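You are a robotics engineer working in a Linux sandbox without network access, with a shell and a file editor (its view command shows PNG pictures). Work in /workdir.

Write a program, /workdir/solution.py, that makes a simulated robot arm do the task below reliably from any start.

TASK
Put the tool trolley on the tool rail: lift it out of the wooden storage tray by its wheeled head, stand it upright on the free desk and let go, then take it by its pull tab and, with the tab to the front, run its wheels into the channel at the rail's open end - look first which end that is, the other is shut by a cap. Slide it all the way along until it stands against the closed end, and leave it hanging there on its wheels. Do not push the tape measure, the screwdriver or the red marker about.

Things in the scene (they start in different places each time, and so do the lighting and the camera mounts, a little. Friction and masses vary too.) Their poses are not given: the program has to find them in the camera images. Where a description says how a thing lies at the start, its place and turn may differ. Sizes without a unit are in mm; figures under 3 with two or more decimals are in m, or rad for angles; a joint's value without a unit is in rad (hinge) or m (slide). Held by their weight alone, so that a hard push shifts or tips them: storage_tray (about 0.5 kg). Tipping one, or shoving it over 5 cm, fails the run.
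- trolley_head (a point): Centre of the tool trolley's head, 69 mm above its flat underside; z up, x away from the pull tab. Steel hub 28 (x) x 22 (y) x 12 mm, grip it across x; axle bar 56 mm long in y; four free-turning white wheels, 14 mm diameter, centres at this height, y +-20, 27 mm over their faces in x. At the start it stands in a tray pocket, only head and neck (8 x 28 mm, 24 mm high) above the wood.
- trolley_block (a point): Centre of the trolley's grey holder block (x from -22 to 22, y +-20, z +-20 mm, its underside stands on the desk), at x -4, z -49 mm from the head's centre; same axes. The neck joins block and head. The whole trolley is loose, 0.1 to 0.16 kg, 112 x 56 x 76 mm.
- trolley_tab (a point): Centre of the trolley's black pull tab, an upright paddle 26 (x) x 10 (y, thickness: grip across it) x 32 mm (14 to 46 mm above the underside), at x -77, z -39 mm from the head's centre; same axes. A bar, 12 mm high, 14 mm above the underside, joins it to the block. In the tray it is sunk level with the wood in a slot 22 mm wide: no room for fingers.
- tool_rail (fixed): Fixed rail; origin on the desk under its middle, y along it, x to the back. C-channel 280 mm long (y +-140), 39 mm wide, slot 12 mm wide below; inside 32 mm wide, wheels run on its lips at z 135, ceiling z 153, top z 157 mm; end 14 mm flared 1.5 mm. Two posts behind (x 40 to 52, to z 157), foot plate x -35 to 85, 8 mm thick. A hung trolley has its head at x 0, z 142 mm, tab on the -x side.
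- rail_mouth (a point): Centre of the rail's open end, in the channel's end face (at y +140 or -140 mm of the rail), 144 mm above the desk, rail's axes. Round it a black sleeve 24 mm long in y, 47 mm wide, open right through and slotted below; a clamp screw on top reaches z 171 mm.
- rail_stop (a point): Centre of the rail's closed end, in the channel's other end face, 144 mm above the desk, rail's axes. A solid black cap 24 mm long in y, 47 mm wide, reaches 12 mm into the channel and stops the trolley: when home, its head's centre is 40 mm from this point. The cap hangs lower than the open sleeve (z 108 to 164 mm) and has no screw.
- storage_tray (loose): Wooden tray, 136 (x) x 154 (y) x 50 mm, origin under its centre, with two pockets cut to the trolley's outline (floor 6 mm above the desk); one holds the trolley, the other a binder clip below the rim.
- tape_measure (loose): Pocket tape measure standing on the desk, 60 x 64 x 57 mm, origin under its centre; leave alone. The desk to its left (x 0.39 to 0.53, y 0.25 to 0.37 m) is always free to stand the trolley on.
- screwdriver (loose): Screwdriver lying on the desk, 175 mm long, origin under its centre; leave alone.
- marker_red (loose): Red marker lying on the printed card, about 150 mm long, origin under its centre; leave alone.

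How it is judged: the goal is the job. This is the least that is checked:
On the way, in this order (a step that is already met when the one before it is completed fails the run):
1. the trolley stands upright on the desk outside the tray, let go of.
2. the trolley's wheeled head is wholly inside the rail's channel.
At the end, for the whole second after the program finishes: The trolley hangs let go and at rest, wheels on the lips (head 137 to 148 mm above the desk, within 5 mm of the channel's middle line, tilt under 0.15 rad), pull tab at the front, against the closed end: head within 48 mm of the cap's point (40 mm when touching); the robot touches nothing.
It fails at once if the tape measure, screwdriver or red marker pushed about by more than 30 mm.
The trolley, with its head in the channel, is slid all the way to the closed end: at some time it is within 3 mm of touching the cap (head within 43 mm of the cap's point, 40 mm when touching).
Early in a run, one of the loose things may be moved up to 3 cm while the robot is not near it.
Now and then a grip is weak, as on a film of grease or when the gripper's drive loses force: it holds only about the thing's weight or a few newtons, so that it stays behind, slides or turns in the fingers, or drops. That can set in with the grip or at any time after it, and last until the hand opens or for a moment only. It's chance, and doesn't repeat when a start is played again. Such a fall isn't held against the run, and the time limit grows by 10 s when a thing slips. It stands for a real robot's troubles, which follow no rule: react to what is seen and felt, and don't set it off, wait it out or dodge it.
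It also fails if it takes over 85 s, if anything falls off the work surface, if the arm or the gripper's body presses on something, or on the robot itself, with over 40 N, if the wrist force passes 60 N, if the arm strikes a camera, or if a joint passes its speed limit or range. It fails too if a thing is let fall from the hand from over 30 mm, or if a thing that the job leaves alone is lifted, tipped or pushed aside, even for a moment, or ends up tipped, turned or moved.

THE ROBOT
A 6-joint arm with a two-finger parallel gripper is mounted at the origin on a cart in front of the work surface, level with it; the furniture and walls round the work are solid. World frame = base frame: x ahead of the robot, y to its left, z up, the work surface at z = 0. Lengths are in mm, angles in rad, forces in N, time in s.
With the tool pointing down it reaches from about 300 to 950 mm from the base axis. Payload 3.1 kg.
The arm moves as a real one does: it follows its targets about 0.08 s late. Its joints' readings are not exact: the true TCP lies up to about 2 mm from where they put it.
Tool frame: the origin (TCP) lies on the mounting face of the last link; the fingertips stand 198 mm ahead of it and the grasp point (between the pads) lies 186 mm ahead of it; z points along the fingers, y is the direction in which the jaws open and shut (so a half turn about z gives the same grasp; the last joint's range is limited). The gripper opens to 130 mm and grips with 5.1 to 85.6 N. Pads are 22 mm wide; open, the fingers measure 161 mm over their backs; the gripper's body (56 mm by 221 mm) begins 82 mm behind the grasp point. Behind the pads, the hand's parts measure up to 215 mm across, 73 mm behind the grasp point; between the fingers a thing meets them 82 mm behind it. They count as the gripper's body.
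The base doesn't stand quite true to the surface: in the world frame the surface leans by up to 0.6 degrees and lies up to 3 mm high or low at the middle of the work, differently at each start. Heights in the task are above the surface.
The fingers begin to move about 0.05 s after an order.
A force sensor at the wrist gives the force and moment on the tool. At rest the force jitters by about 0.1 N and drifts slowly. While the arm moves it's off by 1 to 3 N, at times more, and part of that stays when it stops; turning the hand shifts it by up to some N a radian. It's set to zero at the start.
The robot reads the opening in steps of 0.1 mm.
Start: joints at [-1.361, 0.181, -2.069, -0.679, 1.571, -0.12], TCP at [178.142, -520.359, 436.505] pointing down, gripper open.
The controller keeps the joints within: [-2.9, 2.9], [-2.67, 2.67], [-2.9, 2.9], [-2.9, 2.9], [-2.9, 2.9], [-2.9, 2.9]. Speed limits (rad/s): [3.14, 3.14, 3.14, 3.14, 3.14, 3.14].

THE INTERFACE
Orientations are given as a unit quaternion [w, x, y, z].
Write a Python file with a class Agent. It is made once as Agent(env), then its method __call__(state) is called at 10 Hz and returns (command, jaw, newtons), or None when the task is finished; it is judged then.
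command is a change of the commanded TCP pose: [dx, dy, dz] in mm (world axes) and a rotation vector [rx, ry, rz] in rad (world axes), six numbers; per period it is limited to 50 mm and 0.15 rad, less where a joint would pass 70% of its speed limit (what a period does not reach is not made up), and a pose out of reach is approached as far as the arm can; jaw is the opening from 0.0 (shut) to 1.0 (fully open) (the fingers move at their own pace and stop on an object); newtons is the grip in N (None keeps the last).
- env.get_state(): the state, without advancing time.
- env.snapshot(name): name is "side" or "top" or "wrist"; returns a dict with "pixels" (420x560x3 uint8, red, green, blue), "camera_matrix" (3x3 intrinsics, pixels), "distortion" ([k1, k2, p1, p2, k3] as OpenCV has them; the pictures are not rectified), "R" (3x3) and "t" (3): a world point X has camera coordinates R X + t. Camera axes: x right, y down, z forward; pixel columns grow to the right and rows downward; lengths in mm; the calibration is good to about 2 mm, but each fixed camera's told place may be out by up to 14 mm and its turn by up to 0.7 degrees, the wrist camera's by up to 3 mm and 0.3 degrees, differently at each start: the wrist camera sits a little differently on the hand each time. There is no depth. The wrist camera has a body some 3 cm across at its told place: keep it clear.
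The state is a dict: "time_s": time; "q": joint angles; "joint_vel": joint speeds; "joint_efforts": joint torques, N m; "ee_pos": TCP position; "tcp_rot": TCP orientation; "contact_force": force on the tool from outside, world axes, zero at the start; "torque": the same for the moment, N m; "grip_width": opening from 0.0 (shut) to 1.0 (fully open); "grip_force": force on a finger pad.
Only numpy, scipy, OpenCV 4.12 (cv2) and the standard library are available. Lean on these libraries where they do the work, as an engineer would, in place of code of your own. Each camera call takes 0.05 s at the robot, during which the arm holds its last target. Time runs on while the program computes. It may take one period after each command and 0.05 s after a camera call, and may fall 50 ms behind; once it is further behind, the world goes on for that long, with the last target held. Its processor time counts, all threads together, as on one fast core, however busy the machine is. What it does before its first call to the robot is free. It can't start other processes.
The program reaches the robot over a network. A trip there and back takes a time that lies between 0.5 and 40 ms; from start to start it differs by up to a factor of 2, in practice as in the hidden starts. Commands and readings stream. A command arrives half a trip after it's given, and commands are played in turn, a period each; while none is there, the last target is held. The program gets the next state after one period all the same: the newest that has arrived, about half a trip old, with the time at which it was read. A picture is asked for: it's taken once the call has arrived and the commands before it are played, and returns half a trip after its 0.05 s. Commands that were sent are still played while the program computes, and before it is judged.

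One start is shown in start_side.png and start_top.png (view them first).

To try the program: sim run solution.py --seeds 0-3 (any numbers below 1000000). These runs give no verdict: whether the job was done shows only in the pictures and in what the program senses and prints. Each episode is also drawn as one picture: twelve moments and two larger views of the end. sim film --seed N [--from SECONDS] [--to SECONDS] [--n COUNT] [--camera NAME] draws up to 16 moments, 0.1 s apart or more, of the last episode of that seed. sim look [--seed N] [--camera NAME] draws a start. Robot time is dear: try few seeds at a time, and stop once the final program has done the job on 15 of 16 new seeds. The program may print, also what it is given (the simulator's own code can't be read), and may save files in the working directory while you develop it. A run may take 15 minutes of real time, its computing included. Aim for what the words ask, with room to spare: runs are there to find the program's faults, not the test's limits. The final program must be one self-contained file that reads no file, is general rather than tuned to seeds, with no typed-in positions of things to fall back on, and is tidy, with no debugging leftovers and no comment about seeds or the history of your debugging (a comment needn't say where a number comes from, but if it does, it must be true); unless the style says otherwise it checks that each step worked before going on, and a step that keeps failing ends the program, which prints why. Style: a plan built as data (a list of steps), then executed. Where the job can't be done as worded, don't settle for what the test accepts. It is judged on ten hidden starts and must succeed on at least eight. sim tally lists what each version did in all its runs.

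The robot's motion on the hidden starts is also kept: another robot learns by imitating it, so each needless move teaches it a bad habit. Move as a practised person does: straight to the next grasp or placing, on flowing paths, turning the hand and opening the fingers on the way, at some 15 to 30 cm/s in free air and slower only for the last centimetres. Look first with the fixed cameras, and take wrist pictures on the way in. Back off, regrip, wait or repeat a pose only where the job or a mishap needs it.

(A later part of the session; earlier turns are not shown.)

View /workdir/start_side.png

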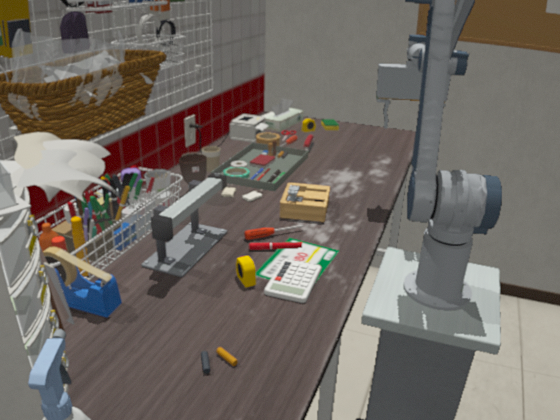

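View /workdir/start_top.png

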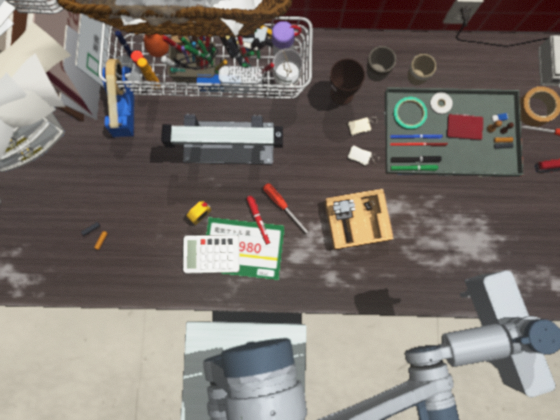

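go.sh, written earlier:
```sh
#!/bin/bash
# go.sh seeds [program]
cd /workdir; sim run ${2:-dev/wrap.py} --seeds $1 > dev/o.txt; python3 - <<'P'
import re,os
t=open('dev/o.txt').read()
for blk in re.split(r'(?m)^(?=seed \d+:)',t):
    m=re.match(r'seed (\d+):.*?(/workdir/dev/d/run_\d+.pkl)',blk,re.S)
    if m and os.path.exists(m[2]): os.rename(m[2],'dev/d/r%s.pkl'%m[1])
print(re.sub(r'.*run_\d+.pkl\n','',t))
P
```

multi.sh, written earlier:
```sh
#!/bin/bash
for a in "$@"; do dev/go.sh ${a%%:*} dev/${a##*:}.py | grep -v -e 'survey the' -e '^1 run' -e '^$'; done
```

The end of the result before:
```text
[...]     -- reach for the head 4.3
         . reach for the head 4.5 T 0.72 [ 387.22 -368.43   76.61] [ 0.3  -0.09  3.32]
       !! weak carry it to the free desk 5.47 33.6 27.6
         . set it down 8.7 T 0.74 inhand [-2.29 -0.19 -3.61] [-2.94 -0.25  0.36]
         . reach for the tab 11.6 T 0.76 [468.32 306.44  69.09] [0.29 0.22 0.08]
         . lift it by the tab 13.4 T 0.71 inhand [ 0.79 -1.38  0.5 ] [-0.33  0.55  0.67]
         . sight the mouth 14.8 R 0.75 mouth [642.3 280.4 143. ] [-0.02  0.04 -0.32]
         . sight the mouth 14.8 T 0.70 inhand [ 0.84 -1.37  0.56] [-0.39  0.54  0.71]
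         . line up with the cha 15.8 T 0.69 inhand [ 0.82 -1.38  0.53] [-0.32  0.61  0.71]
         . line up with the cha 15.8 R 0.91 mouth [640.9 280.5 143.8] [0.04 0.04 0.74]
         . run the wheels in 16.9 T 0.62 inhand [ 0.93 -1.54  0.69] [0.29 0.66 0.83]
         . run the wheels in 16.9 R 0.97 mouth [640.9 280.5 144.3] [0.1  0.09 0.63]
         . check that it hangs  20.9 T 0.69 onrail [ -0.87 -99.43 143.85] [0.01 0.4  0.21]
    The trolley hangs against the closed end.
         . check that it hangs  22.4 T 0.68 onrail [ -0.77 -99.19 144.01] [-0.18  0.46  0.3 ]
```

```bash
cd /workdir && wc -l solution.py && sed -n 1,480p solution.py
```

```bash
cd /workdir && sed -n 480,900p solution.py
```

```bash
cd /workdir && sed -n 900,1300p solution.py; cat dev/go.sh dev/multi.sh; cat dev/wrap.py
```

```text
1256 solution.py
"""Hang the tool trolley on the tool rail.

The top camera gives the rough layout. Wrist pictures taken on the way in give exact poses: a
model's outlines are fitted to the picture's edges. PLANS, at the end, lists the steps; when a
step's check fails, the robot takes stock and goes on with the plan for what it finds.

Units are mm, rad, N and s. The trolley's frame sits in its head. The hand's frame sits at the
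grasp point, with z up the tool, y along the jaws' travel and x towards the wrist camera.
"""
import itertools
from collections import Counter, deque
from dataclasses import dataclass
from typing import Callable

import cv2
import numpy as np
from scipy.spatial.transform import Rotation

cv2.setNumThreads(1)


class Mishap(Exception):
    """A step's check has failed."""


# ---------------------------------------------------------------- poses

class Pose:
    """A rigid transform: point x of the frame lies at R x + p."""

    def __init__(self, p=(0, 0, 0), R=np.eye(3)):
        self.p, self.R = np.array(p, float), R

    def __call__(self, points):
        return np.asarray(points, float) @ self.R.T + self.p

    def __matmul__(self, other):
        return Pose(self(other.p), self.R @ other.R)

    def inv(self):
        return Pose(-self.R.T @ self.p, self.R.T)

    def moved(self, x=0.0, y=0.0, z=0.0):
        """The same pose shifted along the world's axes."""
        return Pose(self.p + (x, y, z), self.R)

    def towards(self, other, share):
        return Pose(self.p + share * (other.p - self.p), rot(*share * rotvec(other.R @ self.R.T)) @ self.R)

    def distance(self, other):
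        return np.linalg.norm(other.p - self.p)

    def angle(self, other):
        return np.linalg.norm(rotvec(other.R @ self.R.T))

    @property
    def yaw(self):
        return np.arctan2(self.R[1, 0], self.R[0, 0])

    @property
    def tilt(self):
        return np.arccos(np.clip(self.R[2, 2], -1, 1))


def rot(x=0.0, y=0.0, z=0.0):
    return Rotation.from_rotvec([x, y, z]).as_matrix()


def rotvec(R):
    return Rotation.from_matrix(R).as_rotvec()


def level(x, y, z, yaw):
    return Pose((x, y, z), rot(z=yaw))


def lattice(*axes):
    return np.array(list(itertools.product(*axes)), float)


# ---------------------------------------------------------------- shapes

@dataclass
class Part:
    """A convex piece of a thing. Pieces of one finish show no edge between them;
    a piece without a finish only hides others."""
    corners: np.ndarray
    finish: str | None

    def __post_init__(self):
        self.bounds = np.array([self.corners.min(0), self.corners.max(0)])


def box(x, y, z, finish=None, bevel=0.0):
    corners = lattice(x, y, z)
    inward = bevel * np.sign(corners.mean(0) - corners)
    return Part(np.unique(np.vstack([corners + inward * (1 - axis) for axis in np.eye(3)]), axis=0), finish)


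def disc(centre, axis, radius, length, finish):
    end, a = lattice((-length / 2, length / 2), np.arange(12) * np.pi / 6).T
    return Part(np.roll(np.c_[end, radius * np.cos(a), radius * np.sin(a)], axis, 1) + centre, finish)


TROLLEY = [
    box((-14, 14), (-11, 11), (-6, 6), "steel", 1),                                   # hub
    box((-5.5, 5.5), (-28, 28), (-5, 5), "steel", 1),                                 # axle bar
    *[disc((x, y, 0), 0, 7, 6, "white") for x in (-10.5, 10.5) for y in (-20, 20)],   # wheels
    box((-4, 4), (-14, 14), (-29, -5), "steel"),                                      # neck
    box((-26, 18), (-20, 20), (-69, -29), "grey"),                                    # block
    box((-64, -26), (-4.5, 4.5), (-55, -43), "black", 1),                             # bar
    box((-90, -64), (-5, 5), (-55, -23), "black", 2),                                 # tab
]
TROLLEY_POINTS = np.vstack([lattice(*part.bounds.T) for part in TROLLEY])
POCKET = [  # the wood round a trolley in the tray
    box((23, 35), (-45, 45), (-75, -25)),
    *[box(x, (s * y, s * 45), (-75, -25)) for x, y in (((-30, 23), 24), ((-100, -30), 11)) for s in (-1, 1)],
]
CHANNEL = [box((-19.5, 19.5), (-128, 128), (131, 157), "alloy")]
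RAIL_SOLIDS = [box((-24, 24), (-152, 152), (108, 171)), box((20, 55), (-120, 120), (0, 157)),
               box((-35, 85), (-125, 125), (0, 8))]
EDGE_SIGN = {"black": 1, "alloy": -1}  # the step in brightness on leaving a piece, where it is sure


def rail_model(side):
    """The rail with its open end at y = 140 * side."""
    sleeve = (128.2 * side, 152 * side)
    return [
        *CHANNEL,
        box((-23.5, 23.5), sleeve, (157.5, 161), "black", 1),
        *[box((s * 19, s * 23.5), sleeve, (129.5, 158), "black", 0.5) for s in (-1, 1)],
        *[box((s * 12.5, s * 23.5), sleeve, (127.5, 132.5), "black", 1) for s in (-1, 1)],
        disc((0, 140 * side, 165.5), 2, 5.7, 9, "steel"),
        box((-23.5, 23.5), (-128 * side, -152 * side), (108, 164), "black", 2),
    ]


def hand_model(opening):
    h = opening / 2
    parts = [box((-30, 30), (-112, 112), (80, 170))]
    for s in (-1, 1):
        parts += [box((-13, 13), (s * (h - 1), s * (h + 16)), (-13, 25)),
                  box((-15, 15), (s * h, s * (h + 28)), (25, 50)),
                  box((-17, 17), (s * h, s * (h + 50)), (50, 80))]
    return parts


HAND_POINTS = np.vstack([  # fingers, body, camera and wrist
    lattice((-11, 11), (-40, -25, 25, 40), (-12, 12)), lattice((-14, 14), (-55, -25, 25, 55), (35, 55)),
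    lattice((-28, 28), np.linspace(-111, 111, 13), (75, 100, 130, 160)),
    lattice((65, 100), (-12, 25), (148, 180)), lattice((-45, 45), (-45, 45), (200, 300)),
])


def ray_entry(model, eye, points):
    """For each point and piece, where the ray from the eye enters the piece's bounds (1 = at the point)."""
    t = (np.array([part.bounds for part in model]) - eye) / (points - eye + 1e-9)[:, None, None]
    near, far = t.min(2).max(2), t.max(2).min(2)
    return np.where((near < far) & (far > 0), near, np.inf)


# ---------------------------------------------------------------- fitting shapes to pictures

class View:
    """One picture with its calibration, and the (model, pose) pairs known to block its sight."""

    def __init__(self, shot):
        self.image = np.ascontiguousarray(shot["pixels"])
        self.K = np.array(shot["camera_matrix"], float)
        self.distortion = np.array(shot["distortion"], float)
        self.pose = Pose(shot["t"], np.array(shot["R"], float)).inv()
        self.smooth = cv2.GaussianBlur(self.image.astype(np.float32), (0, 0), 0.6)
        self.hand, self.blockers = None, []

    def project(self, points):
        """Pixels of world points, and their derivatives by the points."""
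        to_camera = self.pose.inv()
        pixels, jac = cv2.projectPoints(to_camera(points), np.zeros(3), np.zeros(3), self.K, self.distortion)
        return pixels[:, 0], jac[:, 3:6].reshape(-1, 2, 3) @ to_camera.R

    def plan(self, frame, half_x, half_y, res, image=None):
        """The picture redrawn on a frame's xy plane: rows along x, columns along y, res mm a pixel."""
        f = self.pose.inv() @ frame
        H = np.c_[f.R[:, 1] * res, f.R[:, 0] * res, f((-half_x, -half_y, 0))]
        size = (round(2 * half_y / res) + 1, round(2 * half_x / res) + 1)
        maps = cv2.initUndistortRectifyMap(self.K, self.distortion, np.linalg.inv(H), np.eye(3), size, cv2.CV_32FC1)
        return cv2.remap(self.image if image is None else image, *maps, cv2.INTER_LINEAR)

    def outline(self, model, pose, spacing, blockers=(), margin=3):
        """Points (model frame) along the visible outlines of a model's pieces, with their outward
        normals in the picture and their edge signs."""
        in_camera = self.pose.inv() @ pose
        eye = in_camera.inv().p
        points, tangents, owners = [], [], []
        for i, part in enumerate(model):
            if part.finish is None:
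                continue
            c = in_camera(part.corners)
            flat = (c[:, :2] / np.maximum(c[:, 2:], 10)).astype(np.float32)
            hull = cv2.convexHull(flat, returnPoints=False)[:, 0]
            a = part.corners[hull]
            d = np.roll(a, -1, 0) - a
            seen = np.linalg.norm(np.roll(flat[hull], -1, 0) - flat[hull], axis=1) * np.maximum(c[hull, 2], 10)
            ends = np.cumsum(seen)
            s = np.arange(spacing / 2, ends[-1], spacing)
            k = np.searchsorted(ends, s)
            points.append(a[k] + d[k] * (1 - (ends[k] - s) / seen[k])[:, None])
            tangents.append(d[k])
            owners.append(np.full(len(k), i))
        points, tangents, owners = map(np.concatenate, (points, tangents, owners))
        outward = np.cross(tangents, points - eye)
        beside = points + 0.8 * outward / np.linalg.norm(outward, axis=1, keepdims=True)
        finishes = np.array([part.finish for part in model])
        entry = ray_entry(model, eye, beside)
        entry[np.arange(len(owners)), owners] = np.inf
        alike = finishes[owners, None] == finishes
        keep = ~((entry < 1) | (alike & (entry < np.inf))).any(1)
        for other, at in (*self.blockers, *blockers):
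            into = at.inv() @ pose
            keep &= (ray_entry(other, into(eye), into(beside)) > 1).all(1)
        pixels, jac = self.project(pose(points))
        c = in_camera(points)
        keep &= np.linalg.norm(c[:, :2], axis=1) < 1.2 * c[:, 2]
        keep &= ((pixels > margin) & (pixels < np.array(self.image.shape[1::-1]) - 1 - margin)).all(1)
        along = np.einsum("nij,nj->ni", jac, tangents @ pose.R.T)
        normals = along[:, ::-1] * (1, -1) / np.linalg.norm(along, axis=1, keepdims=True)
        signs = np.array([EDGE_SIGN.get(finish, 0) for finish in finishes])
        return points[keep], normals[keep], signs[owners[keep]]

    def nearest_edges(self, pixels, normals, signs, reach):
        """Distance along each normal to the picture's likeliest edge, and a weight (0 to 1) for it."""
        steps = np.arange(-reach - 1.5, reach + 1.6, 0.5)
        where = (pixels[:, None] + normals[:, None] * steps[:, None]).astype(np.float32)
        colour = cv2.remap(self.smooth, where, None, cv2.INTER_LINEAR, borderMode=cv2.BORDER_REPLICATE)
        change = colour[:, 2:] - colour[:, :-2]
        size = np.linalg.norm(change, axis=2)
        left, mid, right = size[:, :-2], size[:, 1:-1], size[:, 2:]
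        contrast = mid / (colour[:, 2:-2].mean(2) + 30)
        valid = (mid > left) & (mid >= right) & (mid > 4) & (signs[:, None] * change[:, 1:-1].sum(2) >= 0)
        weight = valid * contrast ** 2 / (contrast ** 2 + 0.1 ** 2)
        pick = np.arange(len(pixels)), np.argmax(weight * np.exp(-(steps[2:-2] / reach) ** 2), 1)
        peak = (left - right)[pick] / np.minimum((left - 2 * mid + right)[pick], -1e-6) / 4
        return steps[2:-2][pick[1]] + np.clip(peak, -0.25, 0.25), weight[pick]

    def edge_maps(self, scale):
        """Edge strength in 8 directions for the shrunk picture, each spread over a few pixels."""
        small = cv2.resize(self.smooth, None, fx=scale, fy=scale, interpolation=cv2.INTER_AREA)
        gx, gy = (cv2.Sobel(small, cv2.CV_32F, dx, 1 - dx, scale=1 / 8) for dx in (1, 0))
        xx, yy, xy, light = (cv2.transform(m, np.ones((1, 3), np.float32)) for m in (gx * gx, gy * gy, gx * gy, small))
        norm = xx + yy + (0.08 * (light / 3 + 30)) ** 2
        cos, sin = (xx - yy) / norm, 2 * xy / norm
        maps = (np.maximum(cos * np.cos(a) + sin * np.sin(a), 0) ** 2 for a in np.float32(np.arange(8) * np.pi / 4))
        return np.array([cv2.GaussianBlur(cv2.dilate(m, np.ones((3, 3))), (3, 3), 0) for m in maps])


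def search(view, model, guesses, radius, step=3.0, blockers=(), axes=np.eye(3)[:2]):
    """Slide each guessed pose along two axes to where its outline meets the most edges. Best first."""
    scale = min(2 * guesses[0].distance(view.pose) / (step * view.K[0, 0]), 1)
    maps = np.pad(view.edge_maps(scale), ((0, 0), (1, 1), (1, 1)))
    ticks = np.arange(-radius, radius + 0.1, step)
    shifts = np.float32(lattice(ticks, ticks) @ axes)
    found = []
    for guess in guesses:
        points, normals, _ = view.outline(model, guess, 4.0, blockers, margin=-60)
        if len(points) < 10:
            found.append((0, guess))
            continue
        pixels, jac = view.project(guess(points))
        grid = np.float32(jac * scale) @ shifts.T
        grid += ((pixels + 0.5) * scale + 1)[:, :, None]
        cols, rows = (np.clip(grid[:, i], 0, maps.shape[2 - i] - 1).astype(int) for i in (0, 1))
        bins = np.round(np.arctan2(normals[:, 1], normals[:, 0]) * 8 / np.pi).astype(int) % 8
        score = maps[bins[:, None], rows, cols].sum(0) / (len(points) + 20)
        found.append((score.max(), guess.moved(*shifts[score.argmax()])))
    return [pose for _, pose in sorted(found, key=lambda f: -f[0])]


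def refine(view, model, start, spread, blockers=(), pivot=(0, 0, 0), reaches=(8, 4, 2)):
    """Fit a model's outlines to a picture's edges. `spread` says how far the pose is expected to
    move: three shifts and three turns about `pivot`, in its own axes. Returns the pose and its
    support, the share of the outline that lies on edges."""
    pose, support = start, 0.0
    for reach in reaches:
        points, normals, signs = view.outline(model, pose, 1.5, blockers)
        if len(points) < 30:
            return start, 0.0
        pixels, jac = view.project(pose(points))
        gaps, weights = view.nearest_edges(pixels, normals, signs, reach)
        pull = np.einsum("ni,nij->nj", normals, jac) @ start.R
        rows = np.c_[pull, np.cross((points - pivot) @ pose.R.T @ start.R, pull)]
        strayed = np.r_[(pose(pivot) - start(pivot)) @ start.R, rotvec(start.R.T @ pose.R)]
        change = np.zeros(6)
        for width in np.geomspace(0.75, 0.375, 5) * reach:
            w = np.sqrt(weights / 4) / (1 + ((gaps - rows @ change) / width) ** 2)
            change = np.linalg.lstsq(np.vstack([rows * w[:, None], np.diag(1 / np.array(spread))]),
                                     np.r_[gaps * w, -strayed / spread], rcond=None)[0]
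        R = rot(*start.R @ change[3:]) @ pose.R
        pose = Pose(pose(pivot) + start.R @ change[:3] - R @ pivot, R)
        support = np.mean((weights > 0.25) & (np.abs(gaps - rows @ change) < 1))
    return pose, support


def best_fit(view, model, starts, spread, **options):
    return max((refine(view, model, start, spread, **options) for start in starts), key=lambda fit: fit[1])


# ---------------------------------------------------------------- the layout, from above

SEARCHED = level(550, 0, 0, 0)  # middle of the stretch of desk that is searched
POCKET_HEAD = (34, 36, 75)      # head of a trolley in the left pocket, in the tray's frame


def yellow_mask(image, least=42):
    red, green, blue = cv2.split(image.astype(np.int16))
    return np.uint8(255) * (((red + green) // 2 - blue > least) & (red - green < 1.6 * (green - blue)))


def red_mask(image):
    red, green, _ = cv2.split(image.astype(np.int16))
    return np.uint8(255) * (red > 1.8 * green + 15)


def obstacles(mask):
    """A colour mask of a wrist picture without its thin marks, and widened a little."""
    return cv2.dilate(cv2.morphologyEx(mask, cv2.MORPH_OPEN, np.ones((13, 13))), np.ones((15, 15)))


def find_tray(view):
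    """Pose of the wooden rectangle nearest the tray's size."""
    half_x, half_y, res = 320, 650, 2.5
    frame = SEARCHED.moved(z=50)
    desk, boxes = view.plan(frame, half_x, half_y, res), []
    for least in (32, 42, 55):
        mask = cv2.morphologyEx(yellow_mask(desk, least), cv2.MORPH_OPEN, np.ones((2, 2)))
        boxes += map(cv2.minAreaRect, cv2.findContours(mask, cv2.RETR_EXTERNAL, cv2.CHAIN_APPROX_SIMPLE)[0])
    misfits = [np.abs(np.sort(size) * res - (136, 154)).sum() for _, size, _ in boxes]
    if min(misfits, default=np.inf) > 50:
        raise Mishap("the tray is not in the top picture")
    (col, row), _, angle = boxes[np.argmin(misfits)]
    yaw = (np.pi / 4 - np.radians(angle)) % (np.pi / 2) - np.pi / 4
    return level(*frame((row * res - half_x, col * res - half_y, -50)), yaw)


def find_trolley_in_tray(view, tray):
    """The trolley's pose, from which pocket shows a colourless steel head."""
    x, y, z = POCKET_HEAD
    heads = [tray @ Pose((x, s * y, z)) for s in (-1, 1)]
    return min(heads, key=lambda head: cv2.cvtColor(view.plan(head, 14, 28, 2), cv2.COLOR_RGB2HSV)[..., 1].mean())


def screw_contrast(view, rail, side):
    """How many times brighter the clamp screw's place is than the black end piece round it."""
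    patch = view.plan(rail @ Pose((0, 140 * side, 169)), 20, 5, 1).min(2)
    return np.percentile(patch[13:-13], 85) / (np.median(np.r_[patch[:8], patch[-8:]]) + 10)


def find_rail(view):
    """The rail's pose and the side (+1 or -1 in its y) of its open end. The rail shows as a bar
    that is brighter than what flanks it and has a black piece at either end."""
    half_x, half_y, res = 240, 440, 4.0
    found = []
    for yaw in np.arange(-0.48, 0.5, 0.04):
        frame = SEARCHED @ level(0, 0, 157, yaw)
        shade = np.log(cv2.cvtColor(view.plan(frame, half_x, half_y, res), cv2.COLOR_RGB2GRAY) + np.float32(20))
        across, along, bar = (cv2.blur(shade, size) for size in ((3, 9), (61, 1), (61, 9)))
        ends = [np.roll(across, 29 * s, 1) - np.roll(across, 35 * s, 1) for s in (-1, 1)]
        flanks = [bar - np.roll(along, 7 * s, 0) for s in (-1, 1)]
        _, score, _, (col, row) = cv2.minMaxLoc(np.minimum(*ends) + np.minimum(*flanks))
        found.append((score, frame @ Pose((row * res - half_x, col * res - half_y, -157))))
    score, rail = max(found, key=lambda f: f[0])
    if score < 0.7:
        raise Mishap("the rail is not in the top picture")
    rail, _ = refine(view, CHANNEL, rail, (10, 10, 0.1, 1e-3, 1e-3, 0.1), reaches=(3, 2))
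    return rail, max((-1, 1), key=lambda side: screw_contrast(view, rail, side))


def top_camera_error(top, wrist):
    """How far the top camera misplaces the desk, from matching its markings with a wrist picture."""
    half, slack, res = 220, 45, 2.5
    centre = Pose(wrist.pose.p * (1, 1, 0))

    def markings(view, image, sight, extent):
        colour = view.plan(centre, extent, extent, res, image)
        seen = view.plan(centre, extent, extent, res, sight) & ~yellow_mask(colour)
        shade = np.log(colour.mean(2, dtype=np.float32) + 20)
        detail = cv2.GaussianBlur(shade, (0, 0), 1) - cv2.GaussianBlur(shade, (0, 0), 3)
        return np.clip(detail, -0.05, 0.05) * (cv2.erode(seen, np.ones((13, 13))) == 255)

    whole = np.full(top.image.shape[:2], 255, np.uint8)
    past_fingers = whole.copy()
    past_fingers[375:] = past_fingers[250:, :120] = past_fingers[250:, -160:] = 0
    match = cv2.matchTemplate(markings(top, top.image, whole, half + slack),
                              markings(wrist, cv2.blur(wrist.image, (3, 3)), past_fingers, half), cv2.TM_CCORR_NORMED)
    _, score, _, (col, row) = cv2.minMaxLoc(match)
    return np.array([row * res - slack, col * res - slack, 0]) * (score > 0.14)


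# ---------------------------------------------------------------- the arm

PERIOD = 0.1
FULL_OPENING = 130.0
TCP = Pose((0, 0, 186), np.diag([1.0, -1.0, -1.0]))  # in the hand's frame
START = level(178.142, -520.359, 250.505, -1.241)    # the hand's target at the stated start
FAST, LOADED, BRISK, SLOW, EASE, FEEL = 280, 240, 150, 75, 45, 20  # mm/s
TURN_RATE, LEAN_RATE, JOINT_RATE = 1.25, 0.8, 1.6     # rad/s
MAX_TURN = 2.6                                        # of the last joint, from one waypoint to the next


class Arm:
    """Leads the hand along a route of (pose, speed) waypoints that may change under way.
    A moving average rounds the corners and softens starts and stops."""

    def __init__(self, state):
        self.sense(state)
        self.target, self.route, self.trail = START, [], deque([START] * 4, maxlen=4)
        self.opening, self.squeeze = FULL_OPENING, None

    def sense(self, state):
        R = Rotation.from_quat(state["tcp_rot"], scalar_first=True).as_matrix()
        self.hand = Pose(state["ee_pos"], R) @ TCP.inv()
        self.force = np.array(state["contact_force"], float)
        self.width = state["grip_width"] * FULL_OPENING
        self.pad_force = state["grip_force"]
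        self.still = np.abs(state["joint_vel"]).max() < 0.03

    @property
    def end(self):
        """Where the route ends."""
        return self.route[-1][0] if self.route else self.trail[-1]

    def follow(self, *route):
        self.route = list(route)

    def then(self, *route):
        self.route += route

    def halt(self, pose):
        self.route = []
        self.trail.extend([pose] * 4)

    def relax(self):
        """Stop pressing: take the place where the hand is for its target."""
        self.halt(Pose(self.hand.p, self.target.R))

    def nudge(self, shift):
        self.route = [(pose.moved(*shift), speed) for pose, speed in self.route]
        self.trail.extend([pose.moved(*shift) for pose in self.trail])

    def remaining(self):
        """Length of the way still ahead of the hand; turning counts by the trolley's length."""
        way = [self.hand, self.trail[-1], *(pose for pose, _ in self.route)]
        return sum(np.hypot(a.distance(b), 80 * a.angle(b)) for a, b in zip(way, way[1:]))

    def within(self, distance):
        """Whether the hand is this near the route's end, or has come to rest almost so."""
        at_rest = self.still and not self.route and self.target.distance(self.end) < 0.01
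        return self.remaining() < distance + 3 * at_rest

    def command(self):
        lead, time = self.trail[-1], PERIOD
        while self.route and time > 0:
            goal, speed = self.route[0]
            need = duration(lead, goal, speed)
            lead = self.route.pop(0)[0] if need <= time else lead.towards(goal, time / need)
            time -= need
        self.trail.append(lead)
        mean_turn = Rotation.from_matrix([pose.R for pose in self.trail]).mean()
        old, self.target = self.target, Pose(np.mean([pose.p for pose in self.trail], 0), mean_turn.as_matrix())
        change = np.r_[(self.target @ TCP).p - (old @ TCP).p, rotvec(self.target.R @ old.R.T)]
        return change, self.opening / FULL_OPENING, self.squeeze


def limiting_joints(hand):
    """Joints 3, 4 and 6, whose ranges limit the hand's poses. NaN when the pose is out of reach."""
    shoulder_height, upper_arm, forearm, offset, wrist_link, tool = 240.8, 469.4, 349.2, 65.9, 190.0, 232.6
    wrist = hand((0, 0, tool))
    with np.errstate(invalid="ignore"):
        azimuth = np.arctan2(wrist[1], wrist[0]) - np.arcsin(offset / np.hypot(*wrist[:2]))
        ahead = np.array([np.cos(azimuth), np.sin(azimuth), 0])
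        link = np.cross(np.cross((0, 0, 1), ahead), hand.R[:, 2])
```

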